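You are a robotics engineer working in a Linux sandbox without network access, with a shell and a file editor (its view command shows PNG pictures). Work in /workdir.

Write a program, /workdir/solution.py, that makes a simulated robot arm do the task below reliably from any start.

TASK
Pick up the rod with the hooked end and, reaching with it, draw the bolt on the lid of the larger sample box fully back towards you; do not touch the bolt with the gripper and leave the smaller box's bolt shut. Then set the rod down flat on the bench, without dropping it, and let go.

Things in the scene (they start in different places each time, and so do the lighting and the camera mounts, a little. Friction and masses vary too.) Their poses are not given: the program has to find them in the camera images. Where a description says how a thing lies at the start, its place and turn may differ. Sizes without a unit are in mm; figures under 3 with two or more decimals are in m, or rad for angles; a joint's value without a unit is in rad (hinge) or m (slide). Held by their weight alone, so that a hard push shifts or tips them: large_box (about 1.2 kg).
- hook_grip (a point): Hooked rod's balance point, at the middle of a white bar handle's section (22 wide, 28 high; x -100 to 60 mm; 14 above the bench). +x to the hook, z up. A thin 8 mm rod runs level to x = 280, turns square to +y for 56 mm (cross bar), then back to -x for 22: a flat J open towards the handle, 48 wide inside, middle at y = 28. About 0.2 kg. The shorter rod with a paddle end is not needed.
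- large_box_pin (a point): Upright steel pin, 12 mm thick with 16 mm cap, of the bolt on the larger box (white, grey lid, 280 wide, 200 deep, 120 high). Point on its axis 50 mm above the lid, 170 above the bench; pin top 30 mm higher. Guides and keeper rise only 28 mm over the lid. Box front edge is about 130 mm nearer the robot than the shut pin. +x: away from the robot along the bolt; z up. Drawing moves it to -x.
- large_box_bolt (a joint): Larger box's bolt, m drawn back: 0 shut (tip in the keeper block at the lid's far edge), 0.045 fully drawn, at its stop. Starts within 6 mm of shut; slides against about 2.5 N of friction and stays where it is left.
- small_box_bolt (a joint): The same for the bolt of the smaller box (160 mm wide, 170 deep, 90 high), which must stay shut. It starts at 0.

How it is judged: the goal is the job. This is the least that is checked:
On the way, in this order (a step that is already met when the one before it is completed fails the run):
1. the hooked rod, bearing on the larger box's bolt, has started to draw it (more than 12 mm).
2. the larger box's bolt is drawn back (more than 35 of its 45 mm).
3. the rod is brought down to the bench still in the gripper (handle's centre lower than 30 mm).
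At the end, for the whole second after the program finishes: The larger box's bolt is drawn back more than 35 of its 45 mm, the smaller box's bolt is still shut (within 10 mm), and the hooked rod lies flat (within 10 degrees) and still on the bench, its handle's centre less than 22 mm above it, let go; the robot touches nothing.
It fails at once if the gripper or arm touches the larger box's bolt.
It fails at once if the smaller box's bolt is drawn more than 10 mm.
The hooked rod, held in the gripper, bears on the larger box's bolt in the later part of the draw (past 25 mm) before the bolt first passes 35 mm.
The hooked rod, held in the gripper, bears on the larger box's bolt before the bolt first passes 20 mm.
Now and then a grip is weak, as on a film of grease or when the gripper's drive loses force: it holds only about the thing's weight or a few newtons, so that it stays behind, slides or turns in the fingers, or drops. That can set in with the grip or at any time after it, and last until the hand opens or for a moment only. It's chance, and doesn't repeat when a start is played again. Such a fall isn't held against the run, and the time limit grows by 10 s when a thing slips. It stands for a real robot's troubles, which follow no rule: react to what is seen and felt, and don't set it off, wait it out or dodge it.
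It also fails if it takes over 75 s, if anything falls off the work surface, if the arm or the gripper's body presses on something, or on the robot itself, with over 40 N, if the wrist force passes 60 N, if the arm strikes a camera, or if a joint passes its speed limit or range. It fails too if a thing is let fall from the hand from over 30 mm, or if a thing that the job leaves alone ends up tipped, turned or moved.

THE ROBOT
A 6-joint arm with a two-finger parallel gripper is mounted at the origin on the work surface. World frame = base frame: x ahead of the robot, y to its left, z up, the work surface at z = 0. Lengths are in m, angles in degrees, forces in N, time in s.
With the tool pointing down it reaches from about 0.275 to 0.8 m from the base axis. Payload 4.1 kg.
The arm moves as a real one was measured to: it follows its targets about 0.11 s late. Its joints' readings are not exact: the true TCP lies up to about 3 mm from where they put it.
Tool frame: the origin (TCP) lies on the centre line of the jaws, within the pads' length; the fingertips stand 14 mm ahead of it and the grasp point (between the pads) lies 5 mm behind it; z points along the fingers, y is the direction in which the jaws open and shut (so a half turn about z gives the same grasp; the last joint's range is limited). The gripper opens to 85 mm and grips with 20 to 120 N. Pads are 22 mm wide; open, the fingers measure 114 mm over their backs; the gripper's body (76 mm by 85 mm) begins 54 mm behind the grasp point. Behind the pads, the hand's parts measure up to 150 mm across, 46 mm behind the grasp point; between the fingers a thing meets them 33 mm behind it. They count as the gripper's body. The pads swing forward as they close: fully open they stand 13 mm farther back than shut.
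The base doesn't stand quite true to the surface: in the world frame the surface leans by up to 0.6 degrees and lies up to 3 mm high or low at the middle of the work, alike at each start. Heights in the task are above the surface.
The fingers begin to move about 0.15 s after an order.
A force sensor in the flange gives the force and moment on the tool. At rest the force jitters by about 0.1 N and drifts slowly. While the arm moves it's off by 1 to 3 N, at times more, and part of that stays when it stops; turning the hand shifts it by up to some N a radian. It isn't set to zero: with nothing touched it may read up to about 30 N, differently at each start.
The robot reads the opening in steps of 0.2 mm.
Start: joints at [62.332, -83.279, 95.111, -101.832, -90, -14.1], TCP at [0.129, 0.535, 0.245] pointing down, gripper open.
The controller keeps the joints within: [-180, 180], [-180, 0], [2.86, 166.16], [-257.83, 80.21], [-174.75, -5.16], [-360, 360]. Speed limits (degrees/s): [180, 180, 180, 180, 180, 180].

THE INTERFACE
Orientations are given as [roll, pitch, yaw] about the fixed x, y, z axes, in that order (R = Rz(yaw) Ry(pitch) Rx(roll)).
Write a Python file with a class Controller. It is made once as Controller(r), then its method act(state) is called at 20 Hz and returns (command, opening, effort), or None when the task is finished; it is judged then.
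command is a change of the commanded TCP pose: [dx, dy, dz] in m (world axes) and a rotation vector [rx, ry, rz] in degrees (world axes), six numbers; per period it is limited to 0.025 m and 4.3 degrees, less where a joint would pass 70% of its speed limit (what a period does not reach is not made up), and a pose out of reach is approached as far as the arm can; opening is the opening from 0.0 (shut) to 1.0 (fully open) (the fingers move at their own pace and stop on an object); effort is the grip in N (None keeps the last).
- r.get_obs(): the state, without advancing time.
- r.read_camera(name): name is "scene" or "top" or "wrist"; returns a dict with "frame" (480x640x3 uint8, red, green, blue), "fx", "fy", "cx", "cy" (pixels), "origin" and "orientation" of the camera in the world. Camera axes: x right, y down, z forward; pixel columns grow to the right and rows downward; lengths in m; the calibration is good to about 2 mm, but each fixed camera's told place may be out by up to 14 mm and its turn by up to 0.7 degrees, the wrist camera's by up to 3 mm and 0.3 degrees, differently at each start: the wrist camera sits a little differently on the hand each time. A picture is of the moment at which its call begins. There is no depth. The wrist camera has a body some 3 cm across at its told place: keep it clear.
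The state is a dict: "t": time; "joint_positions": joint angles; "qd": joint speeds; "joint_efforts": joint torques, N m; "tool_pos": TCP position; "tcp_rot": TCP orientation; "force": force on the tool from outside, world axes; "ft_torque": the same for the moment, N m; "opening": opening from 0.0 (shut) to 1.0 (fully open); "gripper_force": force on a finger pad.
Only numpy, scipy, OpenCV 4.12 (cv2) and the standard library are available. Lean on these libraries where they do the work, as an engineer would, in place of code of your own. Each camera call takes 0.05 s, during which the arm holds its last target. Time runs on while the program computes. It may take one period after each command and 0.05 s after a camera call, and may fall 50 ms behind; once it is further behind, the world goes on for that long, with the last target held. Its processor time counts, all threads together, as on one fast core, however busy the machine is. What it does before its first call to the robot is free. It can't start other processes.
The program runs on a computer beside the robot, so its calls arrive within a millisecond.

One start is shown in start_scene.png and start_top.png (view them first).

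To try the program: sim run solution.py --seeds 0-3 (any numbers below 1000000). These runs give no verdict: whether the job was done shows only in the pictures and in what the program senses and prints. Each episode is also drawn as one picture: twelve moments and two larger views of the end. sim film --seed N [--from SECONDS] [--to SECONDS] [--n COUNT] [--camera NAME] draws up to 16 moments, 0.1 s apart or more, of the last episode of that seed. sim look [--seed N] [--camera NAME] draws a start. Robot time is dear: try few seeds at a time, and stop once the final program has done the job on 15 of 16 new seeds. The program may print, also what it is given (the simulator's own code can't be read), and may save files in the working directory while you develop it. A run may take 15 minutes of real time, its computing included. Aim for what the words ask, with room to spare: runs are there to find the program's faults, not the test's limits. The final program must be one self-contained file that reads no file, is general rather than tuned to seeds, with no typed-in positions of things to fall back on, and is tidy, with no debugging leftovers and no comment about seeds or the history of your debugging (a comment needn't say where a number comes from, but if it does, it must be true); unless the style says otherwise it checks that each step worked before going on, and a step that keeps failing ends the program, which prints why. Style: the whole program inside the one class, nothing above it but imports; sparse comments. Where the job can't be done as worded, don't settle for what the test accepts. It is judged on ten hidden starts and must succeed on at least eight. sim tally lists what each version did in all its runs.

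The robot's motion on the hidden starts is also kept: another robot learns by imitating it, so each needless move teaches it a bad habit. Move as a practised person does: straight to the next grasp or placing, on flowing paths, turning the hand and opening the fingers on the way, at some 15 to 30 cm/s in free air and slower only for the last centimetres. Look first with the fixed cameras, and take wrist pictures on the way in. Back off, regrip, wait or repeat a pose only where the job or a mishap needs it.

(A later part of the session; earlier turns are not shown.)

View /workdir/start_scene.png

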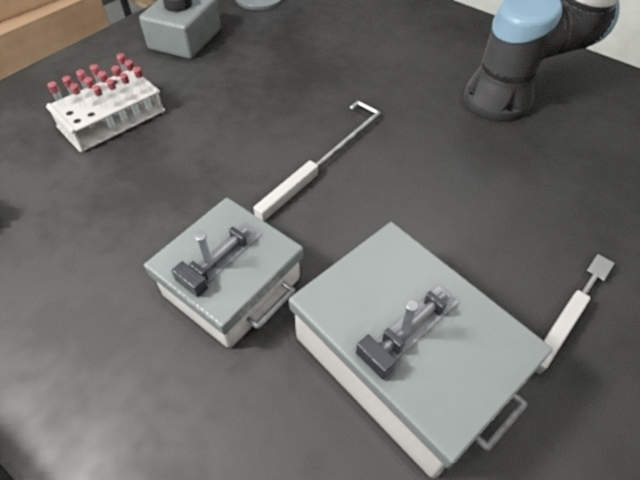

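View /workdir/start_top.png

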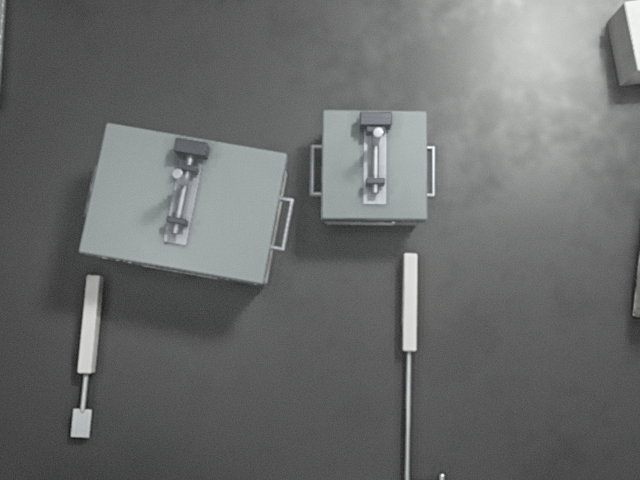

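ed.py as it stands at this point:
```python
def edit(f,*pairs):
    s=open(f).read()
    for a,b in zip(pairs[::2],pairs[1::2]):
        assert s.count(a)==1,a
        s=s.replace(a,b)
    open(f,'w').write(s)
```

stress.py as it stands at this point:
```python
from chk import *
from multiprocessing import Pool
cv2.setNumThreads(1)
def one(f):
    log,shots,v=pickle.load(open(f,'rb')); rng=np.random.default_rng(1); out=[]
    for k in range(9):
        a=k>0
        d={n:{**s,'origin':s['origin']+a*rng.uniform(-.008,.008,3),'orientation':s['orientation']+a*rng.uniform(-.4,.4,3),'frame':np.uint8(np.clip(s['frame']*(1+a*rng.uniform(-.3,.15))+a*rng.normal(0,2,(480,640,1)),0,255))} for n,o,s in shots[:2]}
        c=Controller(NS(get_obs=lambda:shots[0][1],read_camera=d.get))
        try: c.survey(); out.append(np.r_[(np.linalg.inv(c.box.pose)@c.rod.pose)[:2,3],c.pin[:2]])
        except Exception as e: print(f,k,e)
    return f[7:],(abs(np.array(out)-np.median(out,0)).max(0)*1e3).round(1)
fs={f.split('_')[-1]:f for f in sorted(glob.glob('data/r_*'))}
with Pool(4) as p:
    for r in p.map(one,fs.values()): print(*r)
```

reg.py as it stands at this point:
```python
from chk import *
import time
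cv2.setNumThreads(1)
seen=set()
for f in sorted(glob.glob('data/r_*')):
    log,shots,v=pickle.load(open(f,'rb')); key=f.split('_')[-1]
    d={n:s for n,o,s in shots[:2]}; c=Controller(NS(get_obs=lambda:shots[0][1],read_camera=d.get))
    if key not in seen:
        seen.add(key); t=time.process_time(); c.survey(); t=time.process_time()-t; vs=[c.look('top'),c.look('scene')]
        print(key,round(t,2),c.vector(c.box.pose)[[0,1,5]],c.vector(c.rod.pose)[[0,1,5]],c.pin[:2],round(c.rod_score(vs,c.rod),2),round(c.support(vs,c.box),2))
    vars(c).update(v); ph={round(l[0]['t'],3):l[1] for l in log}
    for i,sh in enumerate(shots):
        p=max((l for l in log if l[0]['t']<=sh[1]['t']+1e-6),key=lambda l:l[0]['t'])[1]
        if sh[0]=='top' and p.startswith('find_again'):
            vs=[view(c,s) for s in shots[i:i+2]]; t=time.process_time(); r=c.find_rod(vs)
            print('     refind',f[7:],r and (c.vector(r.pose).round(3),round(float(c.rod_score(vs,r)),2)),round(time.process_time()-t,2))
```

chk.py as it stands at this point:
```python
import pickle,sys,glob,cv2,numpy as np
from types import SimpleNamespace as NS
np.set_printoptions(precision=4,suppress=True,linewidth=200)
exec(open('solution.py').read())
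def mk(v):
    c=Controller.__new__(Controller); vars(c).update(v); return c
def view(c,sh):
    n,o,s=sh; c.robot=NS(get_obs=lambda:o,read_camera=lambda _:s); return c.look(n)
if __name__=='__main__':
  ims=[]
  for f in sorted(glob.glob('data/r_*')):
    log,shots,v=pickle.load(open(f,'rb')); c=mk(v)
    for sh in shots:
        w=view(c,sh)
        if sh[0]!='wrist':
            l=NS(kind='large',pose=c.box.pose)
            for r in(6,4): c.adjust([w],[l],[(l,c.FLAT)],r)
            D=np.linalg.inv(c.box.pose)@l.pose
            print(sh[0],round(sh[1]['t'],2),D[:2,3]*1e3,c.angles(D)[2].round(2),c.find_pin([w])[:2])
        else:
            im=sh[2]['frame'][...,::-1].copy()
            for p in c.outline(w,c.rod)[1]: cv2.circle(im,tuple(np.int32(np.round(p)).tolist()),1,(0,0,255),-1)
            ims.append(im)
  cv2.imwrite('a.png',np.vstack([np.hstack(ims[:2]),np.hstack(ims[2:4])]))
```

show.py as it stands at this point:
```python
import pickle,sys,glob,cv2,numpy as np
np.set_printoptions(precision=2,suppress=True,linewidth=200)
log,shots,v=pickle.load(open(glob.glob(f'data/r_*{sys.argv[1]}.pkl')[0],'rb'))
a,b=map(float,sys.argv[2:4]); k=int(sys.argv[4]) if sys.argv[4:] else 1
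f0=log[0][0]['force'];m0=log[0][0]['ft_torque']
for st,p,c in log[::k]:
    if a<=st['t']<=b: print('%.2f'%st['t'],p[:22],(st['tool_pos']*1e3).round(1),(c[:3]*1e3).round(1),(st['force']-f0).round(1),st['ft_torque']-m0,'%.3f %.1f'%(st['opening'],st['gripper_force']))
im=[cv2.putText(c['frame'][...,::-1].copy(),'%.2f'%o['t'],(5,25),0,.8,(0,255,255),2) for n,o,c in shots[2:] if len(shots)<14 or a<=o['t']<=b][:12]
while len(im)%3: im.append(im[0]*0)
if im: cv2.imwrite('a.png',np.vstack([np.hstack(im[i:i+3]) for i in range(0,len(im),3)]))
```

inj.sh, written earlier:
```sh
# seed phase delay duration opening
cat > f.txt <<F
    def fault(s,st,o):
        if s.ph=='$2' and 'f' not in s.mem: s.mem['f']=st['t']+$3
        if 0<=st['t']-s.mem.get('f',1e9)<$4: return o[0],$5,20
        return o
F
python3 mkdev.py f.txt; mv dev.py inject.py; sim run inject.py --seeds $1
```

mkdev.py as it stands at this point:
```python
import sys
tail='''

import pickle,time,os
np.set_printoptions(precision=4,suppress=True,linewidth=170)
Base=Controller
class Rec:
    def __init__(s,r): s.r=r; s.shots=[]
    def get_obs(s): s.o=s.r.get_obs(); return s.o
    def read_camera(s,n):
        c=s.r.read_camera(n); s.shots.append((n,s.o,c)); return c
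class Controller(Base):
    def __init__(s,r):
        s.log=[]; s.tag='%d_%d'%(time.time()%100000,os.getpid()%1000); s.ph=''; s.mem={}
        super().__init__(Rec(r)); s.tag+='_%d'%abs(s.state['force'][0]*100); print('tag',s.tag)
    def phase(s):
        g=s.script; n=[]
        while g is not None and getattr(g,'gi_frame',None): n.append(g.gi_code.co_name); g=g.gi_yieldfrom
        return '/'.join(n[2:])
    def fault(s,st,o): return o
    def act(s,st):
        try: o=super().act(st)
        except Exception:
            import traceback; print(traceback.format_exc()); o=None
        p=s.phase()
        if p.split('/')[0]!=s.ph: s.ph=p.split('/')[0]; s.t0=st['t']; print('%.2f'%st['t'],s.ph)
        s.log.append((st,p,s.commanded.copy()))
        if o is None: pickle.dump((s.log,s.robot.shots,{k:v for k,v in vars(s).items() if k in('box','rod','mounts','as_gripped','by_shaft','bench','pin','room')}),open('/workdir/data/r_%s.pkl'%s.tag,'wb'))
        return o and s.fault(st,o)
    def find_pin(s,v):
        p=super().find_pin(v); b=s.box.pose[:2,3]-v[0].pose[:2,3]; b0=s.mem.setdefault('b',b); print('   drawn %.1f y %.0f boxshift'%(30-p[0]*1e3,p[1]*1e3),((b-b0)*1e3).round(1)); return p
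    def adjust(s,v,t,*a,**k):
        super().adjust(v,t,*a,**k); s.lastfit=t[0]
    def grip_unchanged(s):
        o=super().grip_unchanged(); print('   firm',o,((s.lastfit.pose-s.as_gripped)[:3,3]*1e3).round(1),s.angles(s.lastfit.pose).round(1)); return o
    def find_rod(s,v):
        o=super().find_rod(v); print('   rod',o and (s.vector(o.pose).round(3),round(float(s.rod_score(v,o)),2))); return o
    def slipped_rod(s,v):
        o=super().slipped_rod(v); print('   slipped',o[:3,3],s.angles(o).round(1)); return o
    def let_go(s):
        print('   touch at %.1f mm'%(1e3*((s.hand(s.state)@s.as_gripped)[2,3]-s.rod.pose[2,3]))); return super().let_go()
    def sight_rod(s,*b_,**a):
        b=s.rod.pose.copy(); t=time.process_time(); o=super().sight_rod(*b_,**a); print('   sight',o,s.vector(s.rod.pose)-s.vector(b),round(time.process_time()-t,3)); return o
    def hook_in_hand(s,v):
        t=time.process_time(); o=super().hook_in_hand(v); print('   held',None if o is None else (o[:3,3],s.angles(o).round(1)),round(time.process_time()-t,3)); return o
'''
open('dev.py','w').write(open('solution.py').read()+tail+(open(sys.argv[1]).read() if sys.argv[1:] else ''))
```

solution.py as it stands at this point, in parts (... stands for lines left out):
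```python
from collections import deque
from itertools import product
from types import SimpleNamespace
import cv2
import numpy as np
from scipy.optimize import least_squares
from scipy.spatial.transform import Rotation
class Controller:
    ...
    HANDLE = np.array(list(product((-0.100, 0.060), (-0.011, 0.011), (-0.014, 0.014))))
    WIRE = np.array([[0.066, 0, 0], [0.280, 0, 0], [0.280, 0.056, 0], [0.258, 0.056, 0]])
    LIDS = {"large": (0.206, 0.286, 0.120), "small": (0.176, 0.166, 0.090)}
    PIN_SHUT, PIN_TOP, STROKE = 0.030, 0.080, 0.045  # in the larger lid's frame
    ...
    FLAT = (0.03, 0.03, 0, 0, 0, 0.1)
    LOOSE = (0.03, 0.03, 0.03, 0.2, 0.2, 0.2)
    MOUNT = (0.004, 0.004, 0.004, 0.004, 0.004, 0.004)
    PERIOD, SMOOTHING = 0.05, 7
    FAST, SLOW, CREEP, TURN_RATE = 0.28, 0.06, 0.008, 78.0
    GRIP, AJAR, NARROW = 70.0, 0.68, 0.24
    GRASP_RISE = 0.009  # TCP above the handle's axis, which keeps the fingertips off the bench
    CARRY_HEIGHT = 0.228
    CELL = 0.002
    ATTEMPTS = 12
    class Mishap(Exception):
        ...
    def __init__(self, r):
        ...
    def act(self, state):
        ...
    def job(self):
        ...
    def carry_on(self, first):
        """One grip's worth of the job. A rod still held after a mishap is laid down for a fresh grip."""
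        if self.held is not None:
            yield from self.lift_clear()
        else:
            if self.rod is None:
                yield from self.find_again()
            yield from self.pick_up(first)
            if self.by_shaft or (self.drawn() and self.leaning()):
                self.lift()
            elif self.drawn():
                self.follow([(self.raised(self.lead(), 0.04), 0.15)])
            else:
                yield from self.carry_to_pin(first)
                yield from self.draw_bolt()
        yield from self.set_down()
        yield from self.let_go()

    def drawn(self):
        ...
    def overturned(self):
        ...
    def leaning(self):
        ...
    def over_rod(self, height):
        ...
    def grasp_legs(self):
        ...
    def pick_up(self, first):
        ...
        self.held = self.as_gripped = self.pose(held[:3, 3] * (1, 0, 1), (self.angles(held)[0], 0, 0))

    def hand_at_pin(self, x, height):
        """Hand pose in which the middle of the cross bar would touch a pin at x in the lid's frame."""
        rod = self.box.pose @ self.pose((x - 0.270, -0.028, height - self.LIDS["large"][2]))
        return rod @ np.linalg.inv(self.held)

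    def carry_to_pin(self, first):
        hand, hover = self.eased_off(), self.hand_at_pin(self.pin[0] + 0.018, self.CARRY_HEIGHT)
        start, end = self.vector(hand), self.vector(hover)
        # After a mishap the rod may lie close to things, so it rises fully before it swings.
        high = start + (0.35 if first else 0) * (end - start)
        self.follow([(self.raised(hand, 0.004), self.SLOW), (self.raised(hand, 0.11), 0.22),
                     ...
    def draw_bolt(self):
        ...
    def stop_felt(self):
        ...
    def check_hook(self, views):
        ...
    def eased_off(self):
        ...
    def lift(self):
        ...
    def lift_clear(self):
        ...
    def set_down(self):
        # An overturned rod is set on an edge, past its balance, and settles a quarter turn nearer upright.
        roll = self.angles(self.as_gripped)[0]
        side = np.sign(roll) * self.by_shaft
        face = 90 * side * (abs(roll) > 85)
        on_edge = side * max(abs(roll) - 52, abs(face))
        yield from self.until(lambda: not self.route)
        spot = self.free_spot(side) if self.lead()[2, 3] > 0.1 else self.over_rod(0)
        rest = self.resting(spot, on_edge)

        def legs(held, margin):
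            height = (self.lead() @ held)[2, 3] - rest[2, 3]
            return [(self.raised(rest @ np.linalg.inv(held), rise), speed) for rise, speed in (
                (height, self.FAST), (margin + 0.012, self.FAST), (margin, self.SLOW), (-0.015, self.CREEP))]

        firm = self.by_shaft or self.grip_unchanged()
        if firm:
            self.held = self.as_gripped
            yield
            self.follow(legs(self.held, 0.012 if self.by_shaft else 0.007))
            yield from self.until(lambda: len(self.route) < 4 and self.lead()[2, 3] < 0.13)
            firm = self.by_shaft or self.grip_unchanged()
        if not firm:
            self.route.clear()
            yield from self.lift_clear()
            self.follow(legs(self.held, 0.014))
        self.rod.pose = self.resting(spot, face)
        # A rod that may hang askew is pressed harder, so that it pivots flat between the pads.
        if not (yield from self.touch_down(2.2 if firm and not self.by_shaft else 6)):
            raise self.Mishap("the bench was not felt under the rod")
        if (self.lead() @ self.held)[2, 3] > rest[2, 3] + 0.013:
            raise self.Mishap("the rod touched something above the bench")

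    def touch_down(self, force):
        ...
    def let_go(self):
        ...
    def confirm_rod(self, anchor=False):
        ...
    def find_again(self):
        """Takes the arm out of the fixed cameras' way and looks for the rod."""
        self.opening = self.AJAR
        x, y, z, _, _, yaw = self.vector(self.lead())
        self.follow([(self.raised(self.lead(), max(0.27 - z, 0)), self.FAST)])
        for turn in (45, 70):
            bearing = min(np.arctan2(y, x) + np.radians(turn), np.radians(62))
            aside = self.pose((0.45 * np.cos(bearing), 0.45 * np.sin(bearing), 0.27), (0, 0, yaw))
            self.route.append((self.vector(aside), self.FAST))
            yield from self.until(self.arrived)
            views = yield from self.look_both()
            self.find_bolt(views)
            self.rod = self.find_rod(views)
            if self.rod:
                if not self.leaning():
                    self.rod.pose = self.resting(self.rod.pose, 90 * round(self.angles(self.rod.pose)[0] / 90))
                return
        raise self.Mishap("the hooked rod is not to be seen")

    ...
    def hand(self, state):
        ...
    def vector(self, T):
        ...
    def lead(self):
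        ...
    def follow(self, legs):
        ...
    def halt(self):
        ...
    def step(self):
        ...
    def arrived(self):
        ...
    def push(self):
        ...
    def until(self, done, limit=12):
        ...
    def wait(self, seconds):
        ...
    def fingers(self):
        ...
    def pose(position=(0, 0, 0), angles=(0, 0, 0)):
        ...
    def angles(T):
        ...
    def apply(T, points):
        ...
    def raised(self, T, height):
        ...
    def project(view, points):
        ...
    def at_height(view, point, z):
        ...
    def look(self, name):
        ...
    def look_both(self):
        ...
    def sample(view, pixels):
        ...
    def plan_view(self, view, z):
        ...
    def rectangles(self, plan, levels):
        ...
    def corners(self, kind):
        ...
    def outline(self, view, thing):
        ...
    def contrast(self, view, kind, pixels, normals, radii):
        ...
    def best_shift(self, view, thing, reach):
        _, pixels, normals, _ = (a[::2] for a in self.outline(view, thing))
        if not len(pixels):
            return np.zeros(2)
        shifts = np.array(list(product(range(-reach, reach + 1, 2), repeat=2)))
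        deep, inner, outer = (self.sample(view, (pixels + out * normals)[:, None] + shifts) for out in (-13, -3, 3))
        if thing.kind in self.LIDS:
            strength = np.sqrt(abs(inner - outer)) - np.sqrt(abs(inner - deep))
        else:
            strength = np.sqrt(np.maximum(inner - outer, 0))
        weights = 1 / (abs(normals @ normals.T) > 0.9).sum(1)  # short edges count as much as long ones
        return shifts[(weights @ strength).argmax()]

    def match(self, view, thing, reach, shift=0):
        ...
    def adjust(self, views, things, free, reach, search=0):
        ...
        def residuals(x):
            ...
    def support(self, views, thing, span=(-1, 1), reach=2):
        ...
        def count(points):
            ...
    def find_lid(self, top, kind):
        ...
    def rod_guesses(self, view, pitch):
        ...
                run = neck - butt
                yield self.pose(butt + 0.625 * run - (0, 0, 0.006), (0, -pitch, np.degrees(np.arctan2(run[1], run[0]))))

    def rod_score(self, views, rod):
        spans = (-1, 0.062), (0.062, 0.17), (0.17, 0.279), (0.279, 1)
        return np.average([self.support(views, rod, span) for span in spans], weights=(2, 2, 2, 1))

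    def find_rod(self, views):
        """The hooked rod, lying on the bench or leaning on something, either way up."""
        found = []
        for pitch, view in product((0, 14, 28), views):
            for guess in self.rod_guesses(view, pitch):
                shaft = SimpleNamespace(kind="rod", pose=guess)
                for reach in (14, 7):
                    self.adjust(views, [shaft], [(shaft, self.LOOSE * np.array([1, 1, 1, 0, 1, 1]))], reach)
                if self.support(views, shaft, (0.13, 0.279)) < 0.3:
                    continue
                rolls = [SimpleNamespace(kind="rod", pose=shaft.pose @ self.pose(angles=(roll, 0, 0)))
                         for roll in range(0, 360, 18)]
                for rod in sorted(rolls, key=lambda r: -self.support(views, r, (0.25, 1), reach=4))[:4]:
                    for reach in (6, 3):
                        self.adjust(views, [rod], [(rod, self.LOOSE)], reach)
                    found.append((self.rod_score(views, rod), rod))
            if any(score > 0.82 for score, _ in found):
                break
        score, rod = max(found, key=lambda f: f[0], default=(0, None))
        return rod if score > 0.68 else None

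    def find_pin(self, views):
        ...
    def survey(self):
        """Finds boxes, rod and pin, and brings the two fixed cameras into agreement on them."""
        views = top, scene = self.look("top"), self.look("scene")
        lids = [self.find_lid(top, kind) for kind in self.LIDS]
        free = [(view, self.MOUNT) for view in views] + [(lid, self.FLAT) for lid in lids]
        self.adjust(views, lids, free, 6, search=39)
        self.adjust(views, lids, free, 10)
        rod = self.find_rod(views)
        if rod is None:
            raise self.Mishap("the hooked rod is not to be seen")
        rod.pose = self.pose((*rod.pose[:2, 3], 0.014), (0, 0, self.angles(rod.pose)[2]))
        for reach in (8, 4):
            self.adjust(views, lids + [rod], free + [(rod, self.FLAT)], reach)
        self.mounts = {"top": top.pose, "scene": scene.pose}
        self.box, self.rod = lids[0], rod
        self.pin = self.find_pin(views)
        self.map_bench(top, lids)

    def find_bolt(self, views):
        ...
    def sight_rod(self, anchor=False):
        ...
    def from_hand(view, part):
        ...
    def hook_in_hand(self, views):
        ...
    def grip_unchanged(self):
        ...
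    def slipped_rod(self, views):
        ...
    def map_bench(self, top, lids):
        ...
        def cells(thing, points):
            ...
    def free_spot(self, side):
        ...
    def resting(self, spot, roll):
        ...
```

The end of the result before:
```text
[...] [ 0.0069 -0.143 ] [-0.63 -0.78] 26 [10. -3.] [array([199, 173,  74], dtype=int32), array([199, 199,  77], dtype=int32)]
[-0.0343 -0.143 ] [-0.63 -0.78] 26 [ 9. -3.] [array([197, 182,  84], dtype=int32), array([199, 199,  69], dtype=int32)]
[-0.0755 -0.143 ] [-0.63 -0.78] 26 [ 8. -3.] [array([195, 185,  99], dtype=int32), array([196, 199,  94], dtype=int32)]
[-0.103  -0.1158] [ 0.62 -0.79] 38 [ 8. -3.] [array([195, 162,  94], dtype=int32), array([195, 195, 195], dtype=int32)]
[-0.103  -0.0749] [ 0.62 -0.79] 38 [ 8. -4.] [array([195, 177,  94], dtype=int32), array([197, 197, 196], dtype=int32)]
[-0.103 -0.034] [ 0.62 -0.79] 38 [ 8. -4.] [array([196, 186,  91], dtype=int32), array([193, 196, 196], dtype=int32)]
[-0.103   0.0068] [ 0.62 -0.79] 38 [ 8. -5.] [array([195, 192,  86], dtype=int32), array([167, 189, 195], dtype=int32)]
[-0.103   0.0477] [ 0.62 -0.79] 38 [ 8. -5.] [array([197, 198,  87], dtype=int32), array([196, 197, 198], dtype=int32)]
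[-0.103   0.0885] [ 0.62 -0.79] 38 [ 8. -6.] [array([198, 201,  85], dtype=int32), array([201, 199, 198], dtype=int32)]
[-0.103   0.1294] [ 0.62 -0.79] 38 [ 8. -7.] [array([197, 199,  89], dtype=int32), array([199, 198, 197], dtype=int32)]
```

```bash
cd /workdir; python3 - <<'E'
from ed import edit
s=open('solution.py').read()
a=s.index('        deep, inner, outer =');b=s.index('        weights = 1 /')
s=s[:a]+'''        strength = 0
        for band in (3, 7):
            inner, outer = (self.sample(view, (pixels + out * normals)[:, None] + shifts) for out in (-band, band))
            if thing.kind in self.LIDS:
                shade = np.median(inner, axis=0)
                strength = strength + np.sqrt(abs(outer - shade)) - np.sqrt(abs(inner - shade))
            else:
                strength = strength + np.sqrt(np.maximum(inner - outer, 0))
'''+s[b:]
open('solution.py','w').write(s)
edit('solution.py','free, 6, search=39','free, 10, search=40')
E
export OMP_NUM_THREADS=1; python3 stress.py; python3 reg.py | cut -c1-150; python3 - <<'E'
from chk import *
import time
rng=np.random.default_rng(0)
for f in {f.split('_')[-1]:f for f in sorted(glob.glob('data/r_*'))}.values():
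    log,shots,v=pickle.load(open(f,'rb'))
    if len(shots)<4: continue
    d={n:s for n,o,s in shots[:2]}; c=Controller(NS(get_obs=lambda:shots[0][1],read_camera=d.get)); c.survey(); view(c,shots[3]); c.sight_rod(); P=c.rod.pose.copy()
    for sh in shots[2:4]:
        view(c,sh); e=[]; t=time.process_time()
        for k in range(12):
            c.rod.pose=P@c.pose((*rng.uniform(-.018,.018,2),rng.uniform(-.003,.006)),(0,0,rng.uniform(-1,1)))
            e.append(np.linalg.norm((c.rod.pose-P)[:3,3]) if c.sight_rod() else np.nan)
        print(np.isnan(e).sum(),np.nanmax(e).round(4),round((time.process_time()-t)/12,3),end=' | ')
    print()
E
```

```text
88454_30_609.pkl [0.3 0.2 0.5 1. ]
13065_743_606.pkl [0.4 0.1 0.5 0. ]
13101_400_389.pkl [0.5 0.1 1.  1. ]
13137_901_909.pkl [0.5 0.6 0.5 1. ]
13156_702_473.pkl [0.5 0.5 0.5 0. ]
13220_104_290.pkl [0.3 0.1 0.5 1. ]
13262_330_751.pkl [0.3 0.2 1.  1. ]
87871_689_174.pkl [1.9 0.4 0.5 0. ]
87871_690_604.pkl [0.5 0.8 0.5 0. ]
88030_594_45.pkl [0.5 0.5 0.5 1. ]
88225_645_549.pkl [0.4 0.2 0.5 0. ]
88225_648_1365.pkl [0.4 0.2 0.5 0. ]
88225_649_268.pkl [0.3 0.2 0.5 0. ]
88779_6_325.pkl [0.2 0.2 0.5 0. ]
88508_886_23.pkl [0.4 0.4 0.5 1. ]
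609.pkl 0.36 [  0.7085   0.2184 360.6911] [  0.4244  -0.1226 212.2468] [ 0.0305 -0.001 ] 0.97 0.98
     refind 13034_212_609.pkl (array([  0.477,   0.208,   0.061, -35.362, -26.961, 356.162]), 0.72) 1.16
606.pkl 0.37 [  0.7165  -0.1394 365.9734] [  0.4928  -0.2219 190.7646] [ 0.028 -0.001] 0.91 1.0
     refind 13065_743_606.pkl (array([  0.463,  -0.169,   0.053, -52.728, -25.579, 361.599]), 0.85) 0.85
389.pkl 0.38 [  0.7199   0.1618 353.265 ] [  0.5269  -0.1702 195.727 ] [ 0.025 -0.001] 0.95 0.97
     refind 13101_400_389.pkl (array([  0.397,   0.094,   0.011,   0.046,  -0.409, 331.202]), 0.8) 0.99
909.pkl 0.39 [  0.6649   0.2393 356.9067] [  0.4514  -0.2368 166.3335] [ 0.0285 -0.002 ] 0.94 0.98
473.pkl 2.01 [  0.7388  -0.1442 355.3124] [  0.4963  -0.2223 179.0436] [0.025 0.   ] 0.88 1.0
     refind 13156_702_473.pkl (array([  0.544,  -0.231,   0.013,   1.24 ,  -0.184, 250.614]), 0.93) 0.18
290.pkl 0.36 [  0.7024  -0.1729 353.6508] [  0.4677  -0.1931 183.1959] [0.0245 0.    ] 0.92 1.0
     refind 13220_104_290.pkl (array([  0.463,  -0.149,   0.057, -48.426, -26.426, 346.109]), 0.83) 0.64
     refind 13220_104_290.pkl (array([  0.463,  -0.149,   0.056, -48.574, -26.753, 345.987]), 0.85) 0.66
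     refind 13220_104_290.pkl (array([  0.463,  -0.149,   0.057, -48.708, -26.639, 346.085]), 0.83) 0.65
     refind 13220_104_290.pkl (array([  0.463,  -0.148,   0.057, -48.632, -26.811, 346.57 ]), 0.87) 0.66
     refind 13220_104_290.pkl (array([  0.463,  -0.148,   0.057, -48.604, -27.101, 346.639]), 0.87) 0.68
751.pkl 0.37 [  0.7527  -0.1223 367.2611] [  0.5259  -0.1948 210.5235] [0.0275 0.    ] 0.93 1.0
174.pkl 0.71 [  0.7117  -0.1658 368.4877] [  0.4871  -0.2111 198.0729] [ 0.03  -0.001] 0.92 0.99
604.pkl 0.36 [  0.7183   0.1762 348.0594] [  0.4757  -0.3075 170.5646] [0.025 0.   ] 0.96 1.0
45.pkl 0.48 [  0.7123   0.1746 350.2165] [  0.5208  -0.2132 193.4404] [ 0.026 -0.001] 0.94 0.99
549.pkl 0.35 [  0.7279  -0.1439 362.9462] [  0.5019  -0.2123 179.2926] [ 0.029 -0.001] 0.92 1.0
1365.pkl 0.37 [  0.6973   0.2448 357.7802] [  0.4851  -0.1484 206.8606] [ 0.0275 -0.002 ] 0.96 0.97
268.pkl 0.37 [  0.7229  -0.1771 357.9071] [  0.4899  -0.2191 200.0911] [0.024 0.   ] 0.92 1.0
     refind 88454_30_609.pkl (array([  0.477,   0.218,   0.062, -46.931, -26.807, 354.523]), 0.76) 0.85
     refind 88454_30_609.pkl (array([  0.477,   0.218,   0.062, -47.036, -26.707, 354.59 ]), 0.79) 0.9
     refind 88454_30_609.pkl (array([  0.477,   0.218,   0.062, -46.792, -26.712, 354.585]), 0.8) 1.01
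325.pkl 0.36 [  0.7332  -0.1275 362.2205] [  0.4941  -0.1921 191.2634] [0.0265 0.    ] 0.92 0.99
     refind 88488_650_325.pkl (array([  0.361,  -0.224,   0.009,  89.709,  -0.519, 318.229]), 0.9) 0.3
     refind 88488_650_325.pkl (array([  0.361,  -0.224,   0.009,  89.74 ,  -0.5  , 318.231]), 0.9) 0.17
     refind 88488_650_325.pkl (array([  0.361,  -0.224,   0.01 ,  89.586,  -0.502, 318.23 ]), 0.9) 0.17
     refind 88488_650_325.pkl (array([  0.361,  -0.224,   0.009,  89.704,  -0.507, 318.223]), 0.9) 0.17
     refind 88488_650_325.pkl (array([  0.361,  -0.224,   0.009,  89.698,  -0.509, 318.23 ]), 0.9) 0.17
23.pkl 0.4 [  0.6991   0.1967 364.8627] [  0.4977  -0.176  193.9222] [0.0285 0.001 ] 0.92 0.98
     refind 88508_886_23.pkl (array([  0.5  ,  -0.169,   0.009,   4.443,  -0.359, 193.921]), 0.91) 0.19
     refind 88779_6_325.pkl (array([  0.371,  -0.218,   0.009,  90.005,  -0.479, 315.765]), 0.9) 0.29
0 0.0035 0.016 | 0 0.0002 0.015 | 
0 0.0049 0.016 | 0 0.0001 0.015 | 
0 0.0058 0.017 | 0 0.0001 0.015 | 
0 0.0055 0.016 | 0 0.0001 0.016 | 
0 0.0055 0.018 | 0 0.0001 0.015 | 
0 0.0054 0.017 | 0 0.0002 0.016 | 
0 0.0062 0.017 | 0 0.0001 0.016 | 
0 0.0057 0.017 | 0 0.0001 0.015 | 
0 0.0048 0.017 | 0 0.0001 0.015 | 
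0 0.006 0.017 | 0 0.0001 0.015 | 
0 0.0053 0.018 | 0 0.0001 0.016 | 
0 0.005 0.018 | 0 0.0001 0.016 | 
0 0.0049 0.017 | 0 0.0001 0.015 | 
0 0.005 0.017 | 0 0.0003 0.016 |
```

```bash
cd /workdir; python3 - <<'E'
from ed import edit
edit('solution.py','def find_rod(self, views):','def find_rod(self, views, pitches):','product((0, 14, 28), views)','product(pitches, views)',
'self.rod = self.find_rod(views)','self.rod = self.find_rod(views, pitches=(0, 28, 14))','        rod = self.find_rod(views)','        rod = self.find_rod(views, pitches=[0])',
'score > 0.68','score > 0.62','[0]) > 30','[0]) > 20','np.sign(roll) * self.by_shaft','np.sign(roll) * (abs(roll) > 30)')
edit('mkdev.py','def find_rod(s,v):','def find_rod(s,v,**k):','super().find_rod(v)','super().find_rod(v,**k)')
E
bash inj.sh 13 draw_bolt 0.8 1.2 0.2582
cat > f.txt <<F
    def grasp_legs(s):
        return [(T@s.pose((0 if 'f' in s.mem else -0.015,0,0)),v) for T,v in super().grasp_legs()]
    def fault(s,st,o):
        if s.ph=='carry_to_pin' and 'f' not in s.mem: s.mem['f']=st['t']+1.2
        if 0<=st['t']-s.mem.get('f',1e9)<0.45: return o[0],0.2565,20
        return o
F
python3 mkdev.py f.txt; mv dev.py inject.py; sim run inject.py --seeds 14
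```

```text
seed 13: ran (35.99 s, 0.79 s of it while the program computed)
  peaks (forces smoothed over 0.04 s; joint_speed as a share of its limit): {'wrist_N': 21.92, 'joint_speed': 0.43}
  printed:
    tag 15009_643_290
       rod (array([  0.465,  -0.195,   0.017,   1.666,  -0.68 , 183.13 ]), 0.9)
       drawn 5.5 y 0 boxshift [0. 0.]
    0.00 pick_up
       sight True [-0.007  -0.0118 -0.0055  0.      0.     -0.4983] 0.025
       sight True [0.0014 0.0033 0.0031 0.     0.     0.0168] 0.02
    4.94 carry_to_pin
       held (array([-0.0029, -0.0016, -0.0079]), array([-0., -0., -0.])) 0.012
    7.99 draw_bolt
    At 10.3 s: the rod slipped out of the fingers.
    10.29 find_again
       drawn 12.0 y -1 boxshift [-0.5 -0. ]
       rod (array([  0.463,  -0.149,   0.057, -54.944, -27.007, 346.894]), 0.86)
    12.29 pick_up
       sight True [ 0.0044  0.0043 -0.0029  0.3119  0.4359 -0.6919] 0.024
    16.94 set_down
       touch at 1.1 mm
    21.14 let_go
       drawn 11.0 y 0 boxshift [-0.5  0. ]
       sight True [ 0.0003 -0.      0.      0.      0.      0.7549] 0.026
    22.59 pick_up
       sight True [-0.0003  0.0003 -0.0002  0.      0.     -0.0782] 0.021
    24.14 carry_to_pin
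       held (array([-0.0024, -0.0028, -0.0104]), array([-0. ,  0. ,  0.4])) 0.012
    25.94 draw_bolt
       drawn 28.5 y -1 boxshift [-19.1   2. ]
       held (array([-0.0033, -0.0016, -0.0089]), array([-0. ,  0. ,  0.4])) 0.012
       drawn 46.0 y -2 boxshift [-20.8   2.2]
       held (array([-0.0039, -0.002 , -0.0094]), array([-0. ,  0. ,  0.5])) 0.012
    30.29 set_down
       firm True [1.6 2.4 1.7] [-0.  -0.7 -0.2]
       firm True [1.3 2.3 0.6] [-0.  -0.3 -0.1]
       touch at -0.1 mm
    33.39 let_go
       drawn 45.0 y -1 boxshift [-20.8   2.2]
       sight True [ 0.0024  0.0018  0.0002  0.      0.     -0.0992] 0.021
    Done: the bolt is drawn and the rod lies on the bench.
    34.59 
seed 13 drawn, picture: /workdir/pics/film_29_13.png
1 run
seed 14: ran (16.17 s, 0.33 s of it while the program computed)
  peaks (forces smoothed over 0.04 s; joint_speed as a share of its limit): {'wrist_N': 6.35, 'joint_speed': 0.43}
  printed:
    tag 15042_264_751
       rod (array([  0.519,  -0.196,   0.016,   5.033,  -0.345, 210.512]), 0.92)
       drawn 2.5 y 0 boxshift [0. 0.]
    0.00 pick_up
       sight True [-0.0099 -0.0048 -0.0053  0.      0.     -0.7996] 0.024
       sight True [ 0.0012  0.0022  0.0019  0.      0.     -0.0489] 0.018
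    5.03 carry_to_pin
       held (array([ 0.0099, -0.0005, -0.0092]), array([-0. ,  0. ,  1.3])) 0.016
    7.92 draw_bolt
       drawn 45.5 y -1 boxshift [-2.7 -0.3]
       held (array([ 0.0105, -0.0015, -0.0095]), array([-0. ,  0. ,  1.5])) 0.012
    10.47 set_down
       firm True [-0.3  1.3 -2.1] [-0.   0.6 -0.1]
       firm True [-0.3  1.4 -1.5] [-0.   0.2 -0.1]
       touch at 0.2 mm
    13.57 let_go
       drawn 45.0 y -1 boxshift [-2.7 -0.4]
       sight True [ 0.0004  0.0019 -0.0001  0.      0.      0.0535] 0.02
    Done: the bolt is drawn and the rod lies on the bench.
    14.78 
seed 14 drawn, picture: /workdir/pics/film_30_14.png
1 run
```

```bash
cd /workdir; python3 show.py 264_751 8.8 10.5; python3 show.py 643_290 26.8 30.4
```

View /workdir/a.png

```text
8.82 draw_bolt/until [ 496.9 -183.8  181.8] [ 488.1 -185.   179.8] [ 0.9  0.1 -1.2] [0.04 0.15 0.31] 0.240 70.9
8.88 draw_bolt/until [ 494.1 -184.2  181.1] [ 485.2 -185.4  179.1] [ 3.9  1.3 -1.7] [ 0.24 -0.62  0.28] 0.240 70.9
8.93 draw_bolt/until [ 491.4 -184.5  180.5] [ 482.3 -185.8  178.4] [ 3.9  1.  -1.2] [ 0.24 -0.72  0.3 ] 0.240 70.9
8.97 draw_bolt/until [ 488.6 -184.9  179.9] [ 479.4 -186.1  177.6] [ 4.3  1.  -1. ] [ 0.2  -0.77  0.26] 0.240 71.0
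9.03 draw_bolt/until [ 485.7 -185.3  179.2] [ 476.5 -186.5  176.9] [ 3.8  1.4 -1.3] [ 0.18 -0.77  0.24] 0.240 71.0
9.07 draw_bolt/until [ 482.8 -185.7  178.5] [ 473.6 -186.9  176.2] [ 3.7  1.5 -1.3] [ 0.17 -0.77  0.23] 0.240 71.0
9.12 draw_bolt/until [ 479.9 -186.   177.8] [ 470.7 -187.2  175.5] [ 3.6  1.1 -1.3] [ 0.17 -0.77  0.24] 0.240 71.0
9.18 draw_bolt/until [ 477.  -186.4  177.1] [ 467.9 -187.6  174.8] [ 4.3  1.  -0.8] [ 0.17 -0.78  0.23] 0.240 71.0
9.22 draw_bolt/until [ 474.1 -186.8  176.3] [ 465.4 -187.9  174.2] [ 4.1  0.6 -0.9] [ 0.16 -0.78  0.24] 0.240 71.0
9.28 draw_bolt/until [ 471.3 -187.1  175.7] [ 463.3 -188.2  173.7] [ 3.6  1.  -0.6] [ 0.16 -0.76  0.23] 0.240 71.0
9.32 draw_bolt/until [ 468.5 -187.5  175. ] [ 461.5 -188.4  173.3] [ 3.5  1.  -1.3] [ 0.16 -0.74  0.23] 0.240 71.0
9.38 draw_bolt/until [ 466.1 -187.8  174.4] [ 460.  -188.6  172.9] [ 3.3  0.4 -1.7] [ 0.17 -0.72  0.22] 0.240 71.0
9.43 draw_bolt/until [ 463.9 -188.1  173.9] [ 458.8 -188.8  172.6] [ 3.4  0.5 -1.3] [ 0.15 -0.69  0.22] 0.240 71.0
9.47 draw_bolt/until [ 462.1 -188.3  173.4] [ 458.  -188.9  172.4] [ 3.9  1.  -0.7] [ 0.15 -0.68  0.23] 0.240 71.0
9.53 draw_bolt/until [ 460.5 -188.5  173. ] [ 457.4 -188.9  172.3] [ 3.6  0.9 -1.3] [ 0.15 -0.67  0.23] 0.240 71.0
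9.57 draw_bolt/until [ 459.4 -188.7  172.8] [ 456.8 -189.   172.2] [ 3.3  0.9 -1. ] [ 0.14 -0.65  0.23] 0.240 71.0
9.62 draw_bolt/until [ 458.4 -188.8  172.6] [ 456.2 -189.1  172. ] [ 3.2  1.  -1.1] [ 0.14 -0.66  0.23] 0.240 71.0
9.68 draw_bolt/until [ 457.7 -188.9  172.4] [ 455.6 -189.2  171.9] [ 3.8  1.  -1.1] [ 0.14 -0.66  0.23] 0.240 71.0
9.72 draw_bolt/until [ 457.1 -188.9  172.2] [ 455.1 -189.2  171.8] [ 3.4  0.9 -0.9] [ 0.15 -0.66  0.23] 0.240 71.0
9.78 draw_bolt/until [ 456.5 -189.   172.1] [ 454.5 -189.3  171.7] [ 3.   0.9 -1.2] [ 0.14 -0.67  0.23] 0.240 71.0
9.82 draw_bolt/until [ 455.9 -189.1  172. ] [ 453.9 -189.4  171.5] [ 3.5  0.8 -1.1] [ 0.15 -0.66  0.23] 0.240 71.0
9.88 draw_bolt/until [ 455.3 -189.2  171.8] [ 453.3 -189.5  171.4] [ 3.1  0.9 -1.4] [ 0.15 -0.66  0.23] 0.240 71.0
9.93 draw_bolt/until [ 454.7 -189.2  171.7] [ 452.7 -189.5  171.3] [ 3.1  0.9 -1.3] [ 0.15 -0.66  0.24] 0.240 71.0
9.97 draw_bolt/until [ 454.1 -189.3  171.6] [ 452.2 -189.6  171.1] [ 3.2  1.2 -1.2] [ 0.15 -0.65  0.24] 0.240 71.0
10.03 draw_bolt/until [ 453.6 -189.4  171.4] [ 451.8 -189.6  171.1] [ 3.5  1.  -1.4] [ 0.16 -0.71  0.23] 0.240 71.0
10.07 draw_bolt/until [ 453.  -189.5  171.3] [ 451.5 -189.7  171. ] [ 3.7  0.9 -1.4] [ 0.17 -0.71  0.25] 0.240 71.0
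10.12 draw_bolt/until [ 452.5 -189.5  171.2] [ 451.2 -189.7  170.9] [ 3.6  0.6 -1.1] [ 0.15 -0.68  0.23] 0.240 71.0
10.18 draw_bolt/until [ 452.1 -189.6  171.1] [ 451.  -189.7  170.9] [ 3.6  0.8 -1.2] [ 0.15 -0.69  0.23] 0.240 71.0
10.22 draw_bolt/until [ 451.7 -189.6  171. ] [ 450.9 -189.8  170.9] [ 3.5  0.9 -0.9] [ 0.16 -0.7   0.23] 0.240 71.0
10.28 draw_bolt/until [ 451.5 -189.6  171. ] [ 450.9 -189.8  170.9] [ 3.7  1.  -1. ] [ 0.16 -0.7   0.23] 0.240 71.0
10.32 draw_bolt [ 451.3 -189.7  170.9] [ 451.7 -189.6  171.1] [ 3.8  0.6 -1.3] [ 0.15 -0.67  0.23] 0.240 71.0
10.38 draw_bolt/look_both [ 451.2 -189.7  170.9] [ 452.5 -189.5  171.4] [ 3.3  0.8 -1.1] [ 0.14 -0.63  0.23] 0.240 71.0
10.47 set_down/until [ 451.5 -189.6  171. ] [ 453.7 -189.4  171.8] [ 1.1  0.5 -1.7] [0.05 0.05 0.3 ] 0.240 71.0
26.84 draw_bolt/until [ 446.  -178.6  183.1] [ 437.2 -177.7  180.7] [ 3.  -2.5 -2.3] [ 0.2  -0.22  0.96] 0.240 70.5
26.89 draw_bolt/until [ 443.3 -178.3  182.3] [ 434.4 -177.4  179.8] [ 6.5 -3.1 -2. ] [ 0.15 -1.07  0.95] 0.240 70.5
26.94 draw_bolt/until [ 440.5 -178.   181.5] [ 431.5 -177.1  179. ] [ 6.  -3.1 -1.7] [ 0.15 -1.12  0.93] 0.240 70.5
26.99 draw_bolt/until [ 437.7 -177.7  180.7] [ 428.6 -176.7  178.2] [ 5.9 -3.6 -1.7] [ 0.11 -1.08  0.89] 0.240 70.5
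27.04 draw_bolt/until [ 434.8 -177.4  179.9] [ 425.8 -176.4  177.3] [ 5.5 -3.6 -1.7] [ 0.1  -1.06  0.89] 0.240 70.5
27.09 draw_bolt/until [ 431.9 -177.1  179.1] [ 423.4 -176.1  176.6] [ 5.7 -3.3 -1. ] [ 0.1  -1.06  0.89] 0.240 70.5
27.14 draw_bolt/until [ 429.1 -176.8  178.2] [ 421.2 -175.9  176. ] [ 5.4 -3.4 -1.3] [ 0.11 -1.03  0.9 ] 0.240 70.5
27.19 draw_bolt/until [ 426.4 -176.5  177.5] [ 419.4 -175.7  175.5] [ 5.3 -2.8 -1.5] [ 0.12 -1.01  0.89] 0.240 70.5
27.24 draw_bolt/until [ 423.9 -176.2  176.8] [ 417.8 -175.5  175.1] [ 5.5 -3.4 -1.4] [ 0.12 -1.    0.89] 0.240 70.5
27.29 draw_bolt/until [ 421.8 -175.9  176.1] [ 416.7 -175.4  174.8] [ 5.9 -3.6 -2.1] [ 0.12 -0.98  0.9 ] 0.240 70.5
27.34 draw_bolt/until [ 419.9 -175.7  175.6] [ 415.8 -175.3  174.6] [ 5.7 -3.1 -1.5] [ 0.13 -0.97  0.9 ] 0.240 70.5
27.39 draw_bolt/until [ 418.4 -175.5  175.2] [ 415.2 -175.2  174.4] [ 5.4 -3.2 -1.9] [ 0.12 -0.96  0.91] 0.240 70.5
27.44 draw_bolt/until [ 417.2 -175.4  174.9] [ 414.6 -175.2  174.3] [ 5.6 -3.6 -1.2] [ 0.12 -0.97  0.9 ] 0.240 70.5
27.49 draw_bolt/until [ 416.2 -175.3  174.6] [ 414.1 -175.1  174.2] [ 5.6 -3.4 -1.8] [ 0.12 -0.97  0.89] 0.240 70.5
27.54 draw_bolt/until [ 415.5 -175.2  174.5] [ 413.5 -175.   174. ] [ 5.7 -3.6 -1.7] [ 0.12 -0.99  0.88] 0.240 70.5
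27.59 draw_bolt/until [ 414.9 -175.2  174.3] [ 412.9 -175.   173.9] [ 5.5 -3.6 -1.7] [ 0.12 -1.01  0.9 ] 0.240 70.5
27.64 draw_bolt/until [ 414.3 -175.1  174.2] [ 412.3 -174.9  173.8] [ 5.6 -3.3 -1.7] [ 0.11 -1.02  0.9 ] 0.240 70.5
27.69 draw_bolt/until [ 413.7 -175.   174. ] [ 411.7 -174.8  173.6] [ 5.8 -3.6 -1.7] [ 0.12 -1.03  0.89] 0.240 70.5
27.74 draw_bolt/until [ 413.1 -175.   173.9] [ 411.2 -174.8  173.5] [ 5.7 -3.3 -1.9] [ 0.11 -1.03  0.89] 0.240 70.5
27.79 draw_bolt/until [ 412.5 -174.9  173.8] [ 410.6 -174.7  173.4] [ 5.5 -3.5 -1.7] [ 0.12 -1.03  0.89] 0.240 70.5
27.84 draw_bolt/until [ 411.9 -174.8  173.6] [ 410.1 -174.7  173.3] [ 5.9 -3.5 -1.8] [ 0.12 -1.02  0.89] 0.240 70.5
27.89 draw_bolt/until [ 411.4 -174.8  173.5] [ 409.6 -174.6  173.2] [ 5.9 -3.2 -1.8] [ 0.13 -1.03  0.9 ] 0.240 70.5
27.94 draw_bolt/until [ 410.8 -174.7  173.4] [ 409.3 -174.6  173.1] [ 5.6 -3.3 -2. ] [ 0.12 -1.02  0.9 ] 0.240 70.5
27.99 draw_bolt/until [ 410.3 -174.6  173.3] [ 409.  -174.5  173. ] [ 5.6 -3.4 -1.5] [ 0.11 -1.01  0.89] 0.240 70.5
28.04 draw_bolt/until [ 409.9 -174.6  173.2] [ 408.8 -174.5  173. ] [ 5.5 -3.  -1.8] [ 0.11 -1.01  0.9 ] 0.240 70.5
28.09 draw_bolt/until [ 409.5 -174.6  173.1] [ 408.7 -174.5  173. ] [ 5.6 -3.3 -1.9] [ 0.12 -1.01  0.91] 0.240 70.5
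28.14 draw_bolt/until [ 409.2 -174.5  173. ] [ 408.7 -174.5  173. ] [ 5.4 -3.6 -1.5] [ 0.11 -1.    0.9 ] 0.240 70.5
28.19 draw_bolt [ 409.  -174.5  173. ] [ 409.4 -174.5  173.1] [ 5.3 -3.6 -1.7] [ 0.12 -1.    0.9 ] 0.240 70.5
28.24 draw_bolt/look_both [ 408.9 -174.5  173. ] [ 410.2 -174.6  173.4] [ 5.1 -3.5 -1.5] [ 0.12 -0.96  0.89] 0.240 70.5
28.34 draw_bolt/until [ 409.3 -174.5  173. ] [ 411.7 -174.9  174.3] [ 3.3 -3.2 -2.1] [ 0.19 -0.33  0.94] 0.240 70.5
28.44 draw_bolt/until [ 409.9 -174.5  173.2] [ 413.9 -175.2  175.9] [ 2.4 -3.5 -2.2] [ 0.19 -0.18  0.95] 0.240 70.5
28.49 draw_bolt/until [ 410.6 -174.6  173.5] [ 416.3 -175.7  177.7] [ 2.4 -3.  -2.6] [ 0.2  -0.16  0.97] 0.240 70.5
28.54 draw_bolt/until [ 411.9 -174.8  174.4] [ 418.4 -176.1  179.4] [ 2.5 -2.8 -2.3] [ 0.2  -0.17  0.97] 0.240 70.5
28.59 draw_bolt/until [ 413.8 -175.2  175.8] [ 420.  -176.5  180.9] [ 2.7 -3.  -2. ] [ 0.2  -0.2   0.96] 0.240 70.5
28.64 draw_bolt/until [ 415.9 -175.6  177.4] [ 420.9 -176.7  182.1] [ 2.6 -3.1 -2.3] [ 0.19 -0.24  0.96] 0.240 70.5
28.69 draw_bolt/until [ 417.9 -176.   179. ] [ 421.  -176.9  182.9] [ 3.  -3.4 -2.2] [ 0.2  -0.25  0.96] 0.240 70.5
28.74 draw_bolt/until [ 419.4 -176.3  180.5] [ 420.  -176.9  182.9] [ 3.3 -3.7 -2.7] [ 0.18 -0.27  0.96] 0.240 70.5
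28.79 draw_bolt/until [ 420.2 -176.6  181.6] [ 418.  -176.8  182.2] [ 3.3 -3.5 -2.5] [ 0.19 -0.3   0.95] 0.240 70.5
28.84 draw_bolt/until [ 420.2 -176.8  182.2] [ 415.3 -176.5  180.9] [ 3.3 -3.2 -2.1] [ 0.17 -0.3   0.95] 0.240 70.5
28.89 draw_bolt/until [ 419.4 -176.8  182.3] [ 412.6 -176.1  179.6] [ 3.3 -3.4 -1.9] [ 0.19 -0.31  0.95] 0.240 70.5
28.94 draw_bolt/until [ 417.6 -176.6  181.6] [ 409.9 -175.8  178.3] [ 3.8 -3.  -1.9] [ 0.19 -0.27  0.95] 0.240 70.5
28.99 draw_bolt/until [ 415.2 -176.4  180.6] [ 407.3 -175.5  177.1] [ 3.2 -3.1 -2.2] [ 0.19 -0.24  0.95] 0.240 70.5
29.04 draw_bolt/until [ 412.7 -176.1  179.5] [ 405.  -175.3  176. ] [ 3.2 -3.1 -1.7] [ 0.2  -0.23  0.96] 0.240 70.5
29.09 draw_bolt/until [ 410.1 -175.8  178.2] [ 403.  -175.1  175.1] [ 3.1 -3.6 -2.1] [ 0.19 -0.22  0.95] 0.240 70.5
29.14 draw_bolt/until [ 407.7 -175.5  177.1] [ 401.2 -174.9  174.3] [ 5.8 -3.3 -1.9] [ 0.16 -1.    0.91] 0.240 70.5
29.19 draw_bolt/until [ 405.5 -175.3  176.2] [ 399.8 -174.7  173.7] [ 5.9 -3.2 -1.5] [ 0.12 -1.08  0.91] 0.240 70.5
29.24 draw_bolt/until [ 403.5 -175.1  175.3] [ 398.7 -174.6  173.3] [ 5.6 -3.3 -1.9] [ 0.12 -1.05  0.89] 0.240 70.5
29.29 draw_bolt/until [ 401.8 -174.9  174.5] [ 397.9 -174.5  173.1] [ 5.8 -3.9 -2.4] [ 0.12 -1.03  0.88] 0.240 70.5
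29.34 draw_bolt/until [ 400.3 -174.7  173.9] [ 397.3 -174.4  172.9] [ 5.9 -3.8 -2.4] [ 0.11 -1.02  0.88] 0.240 70.5
29.39 draw_bolt/until [ 399.2 -174.6  173.5] [ 396.7 -174.4  172.8] [ 5.9 -3.6 -2.2] [ 0.12 -1.02  0.89] 0.240 70.5
29.44 draw_bolt/until [ 398.3 -174.5  173.2] [ 396.1 -174.3  172.7] [ 5.6 -3.4 -2.3] [ 0.11 -1.    0.89] 0.240 70.5
29.49 draw_bolt/until [ 397.6 -174.4  173. ] [ 395.6 -174.2  172.5] [ 5.7 -3.5 -1.9] [ 0.12 -1.01  0.89] 0.240 70.5
29.54 draw_bolt/until [ 397.  -174.3  172.8] [ 395.  -174.2  172.4] [ 5.7 -3.6 -2.1] [ 0.11 -1.01  0.88] 0.240 70.5
29.59 draw_bolt/until [ 396.4 -174.3  172.7] [ 394.4 -174.1  172.3] [ 5.7 -3.3 -1.8] [ 0.11 -1.03  0.88] 0.240 70.5
29.64 draw_bolt/until [ 395.8 -174.2  172.5] [ 393.8 -174.   172.1] [ 5.8 -3.7 -2.1] [ 0.12 -1.01  0.89] 0.240 70.5
29.69 draw_bolt/until [ 395.2 -174.1  172.4] [ 393.2 -174.   172. ] [ 5.8 -3.6 -1.8] [ 0.11 -1.02  0.88] 0.240 70.5
29.74 draw_bolt/until [ 394.6 -174.1  172.3] [ 392.7 -173.9  171.9] [ 5.8 -3.3 -1.6] [ 0.11 -1.01  0.89] 0.240 70.5
29.79 draw_bolt/until [ 394.  -174.   172.1] [ 392.1 -173.8  171.8] [ 5.5 -3.3 -1.5] [ 0.12 -1.02  0.88] 0.240 70.5
29.84 draw_bolt/until [ 393.4 -173.9  172. ] [ 391.7 -173.8  171.7] [ 5.6 -3.4 -2. ] [ 0.12 -1.01  0.89] 0.240 70.5
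29.89 draw_bolt/until [ 392.9 -173.9  171.9] [ 391.4 -173.8  171.6] [ 6.  -3.4 -1.7] [ 0.12 -1.01  0.9 ] 0.240 70.5
29.94 draw_bolt/until [ 392.4 -173.8  171.8] [ 391.1 -173.7  171.5] [ 5.5 -3.5 -1.7] [ 0.13 -0.98  0.9 ] 0.240 70.5
29.99 draw_bolt/until [ 392.  -173.8  171.7] [ 390.9 -173.7  171.5] [ 5.5 -3.2 -1.5] [ 0.12 -1.02  0.88] 0.240 70.5
30.04 draw_bolt/until [ 391.6 -173.7  171.6] [ 390.8 -173.7  171.5] [ 5.5 -3.5 -1.7] [ 0.11 -1.    0.89] 0.240 70.5
30.09 draw_bolt/until [ 391.3 -173.7  171.5] [ 390.8 -173.7  171.5] [ 5.9 -3.5 -1.9] [ 0.12 -1.01  0.89] 0.240 70.5
30.14 draw_bolt [ 391.1 -173.7  171.5] [ 391.5 -173.7  171.6] [ 5.6 -3.4 -2. ] [ 0.12 -1.03  0.89] 0.240 70.5
30.19 draw_bolt/look_both [ 391.1 -173.7  171.5] [ 392.4 -173.8  171.9] [ 5.6 -3.3 -1.9] [ 0.12 -0.97  0.89] 0.240 70.5
30.29 set_down/until [ 391.4 -173.6  171.5] [ 393.6 -174.   172.4] [ 3.3 -3.3 -2.5] [ 0.18 -0.34  0.94] 0.240 70.5
30.39 set_down/until [ 392.  -173.7  171.7] [ 395.1 -174.1  173.1] [ 3.  -3.  -2.4] [ 0.19 -0.19  0.96] 0.240 70.5
```

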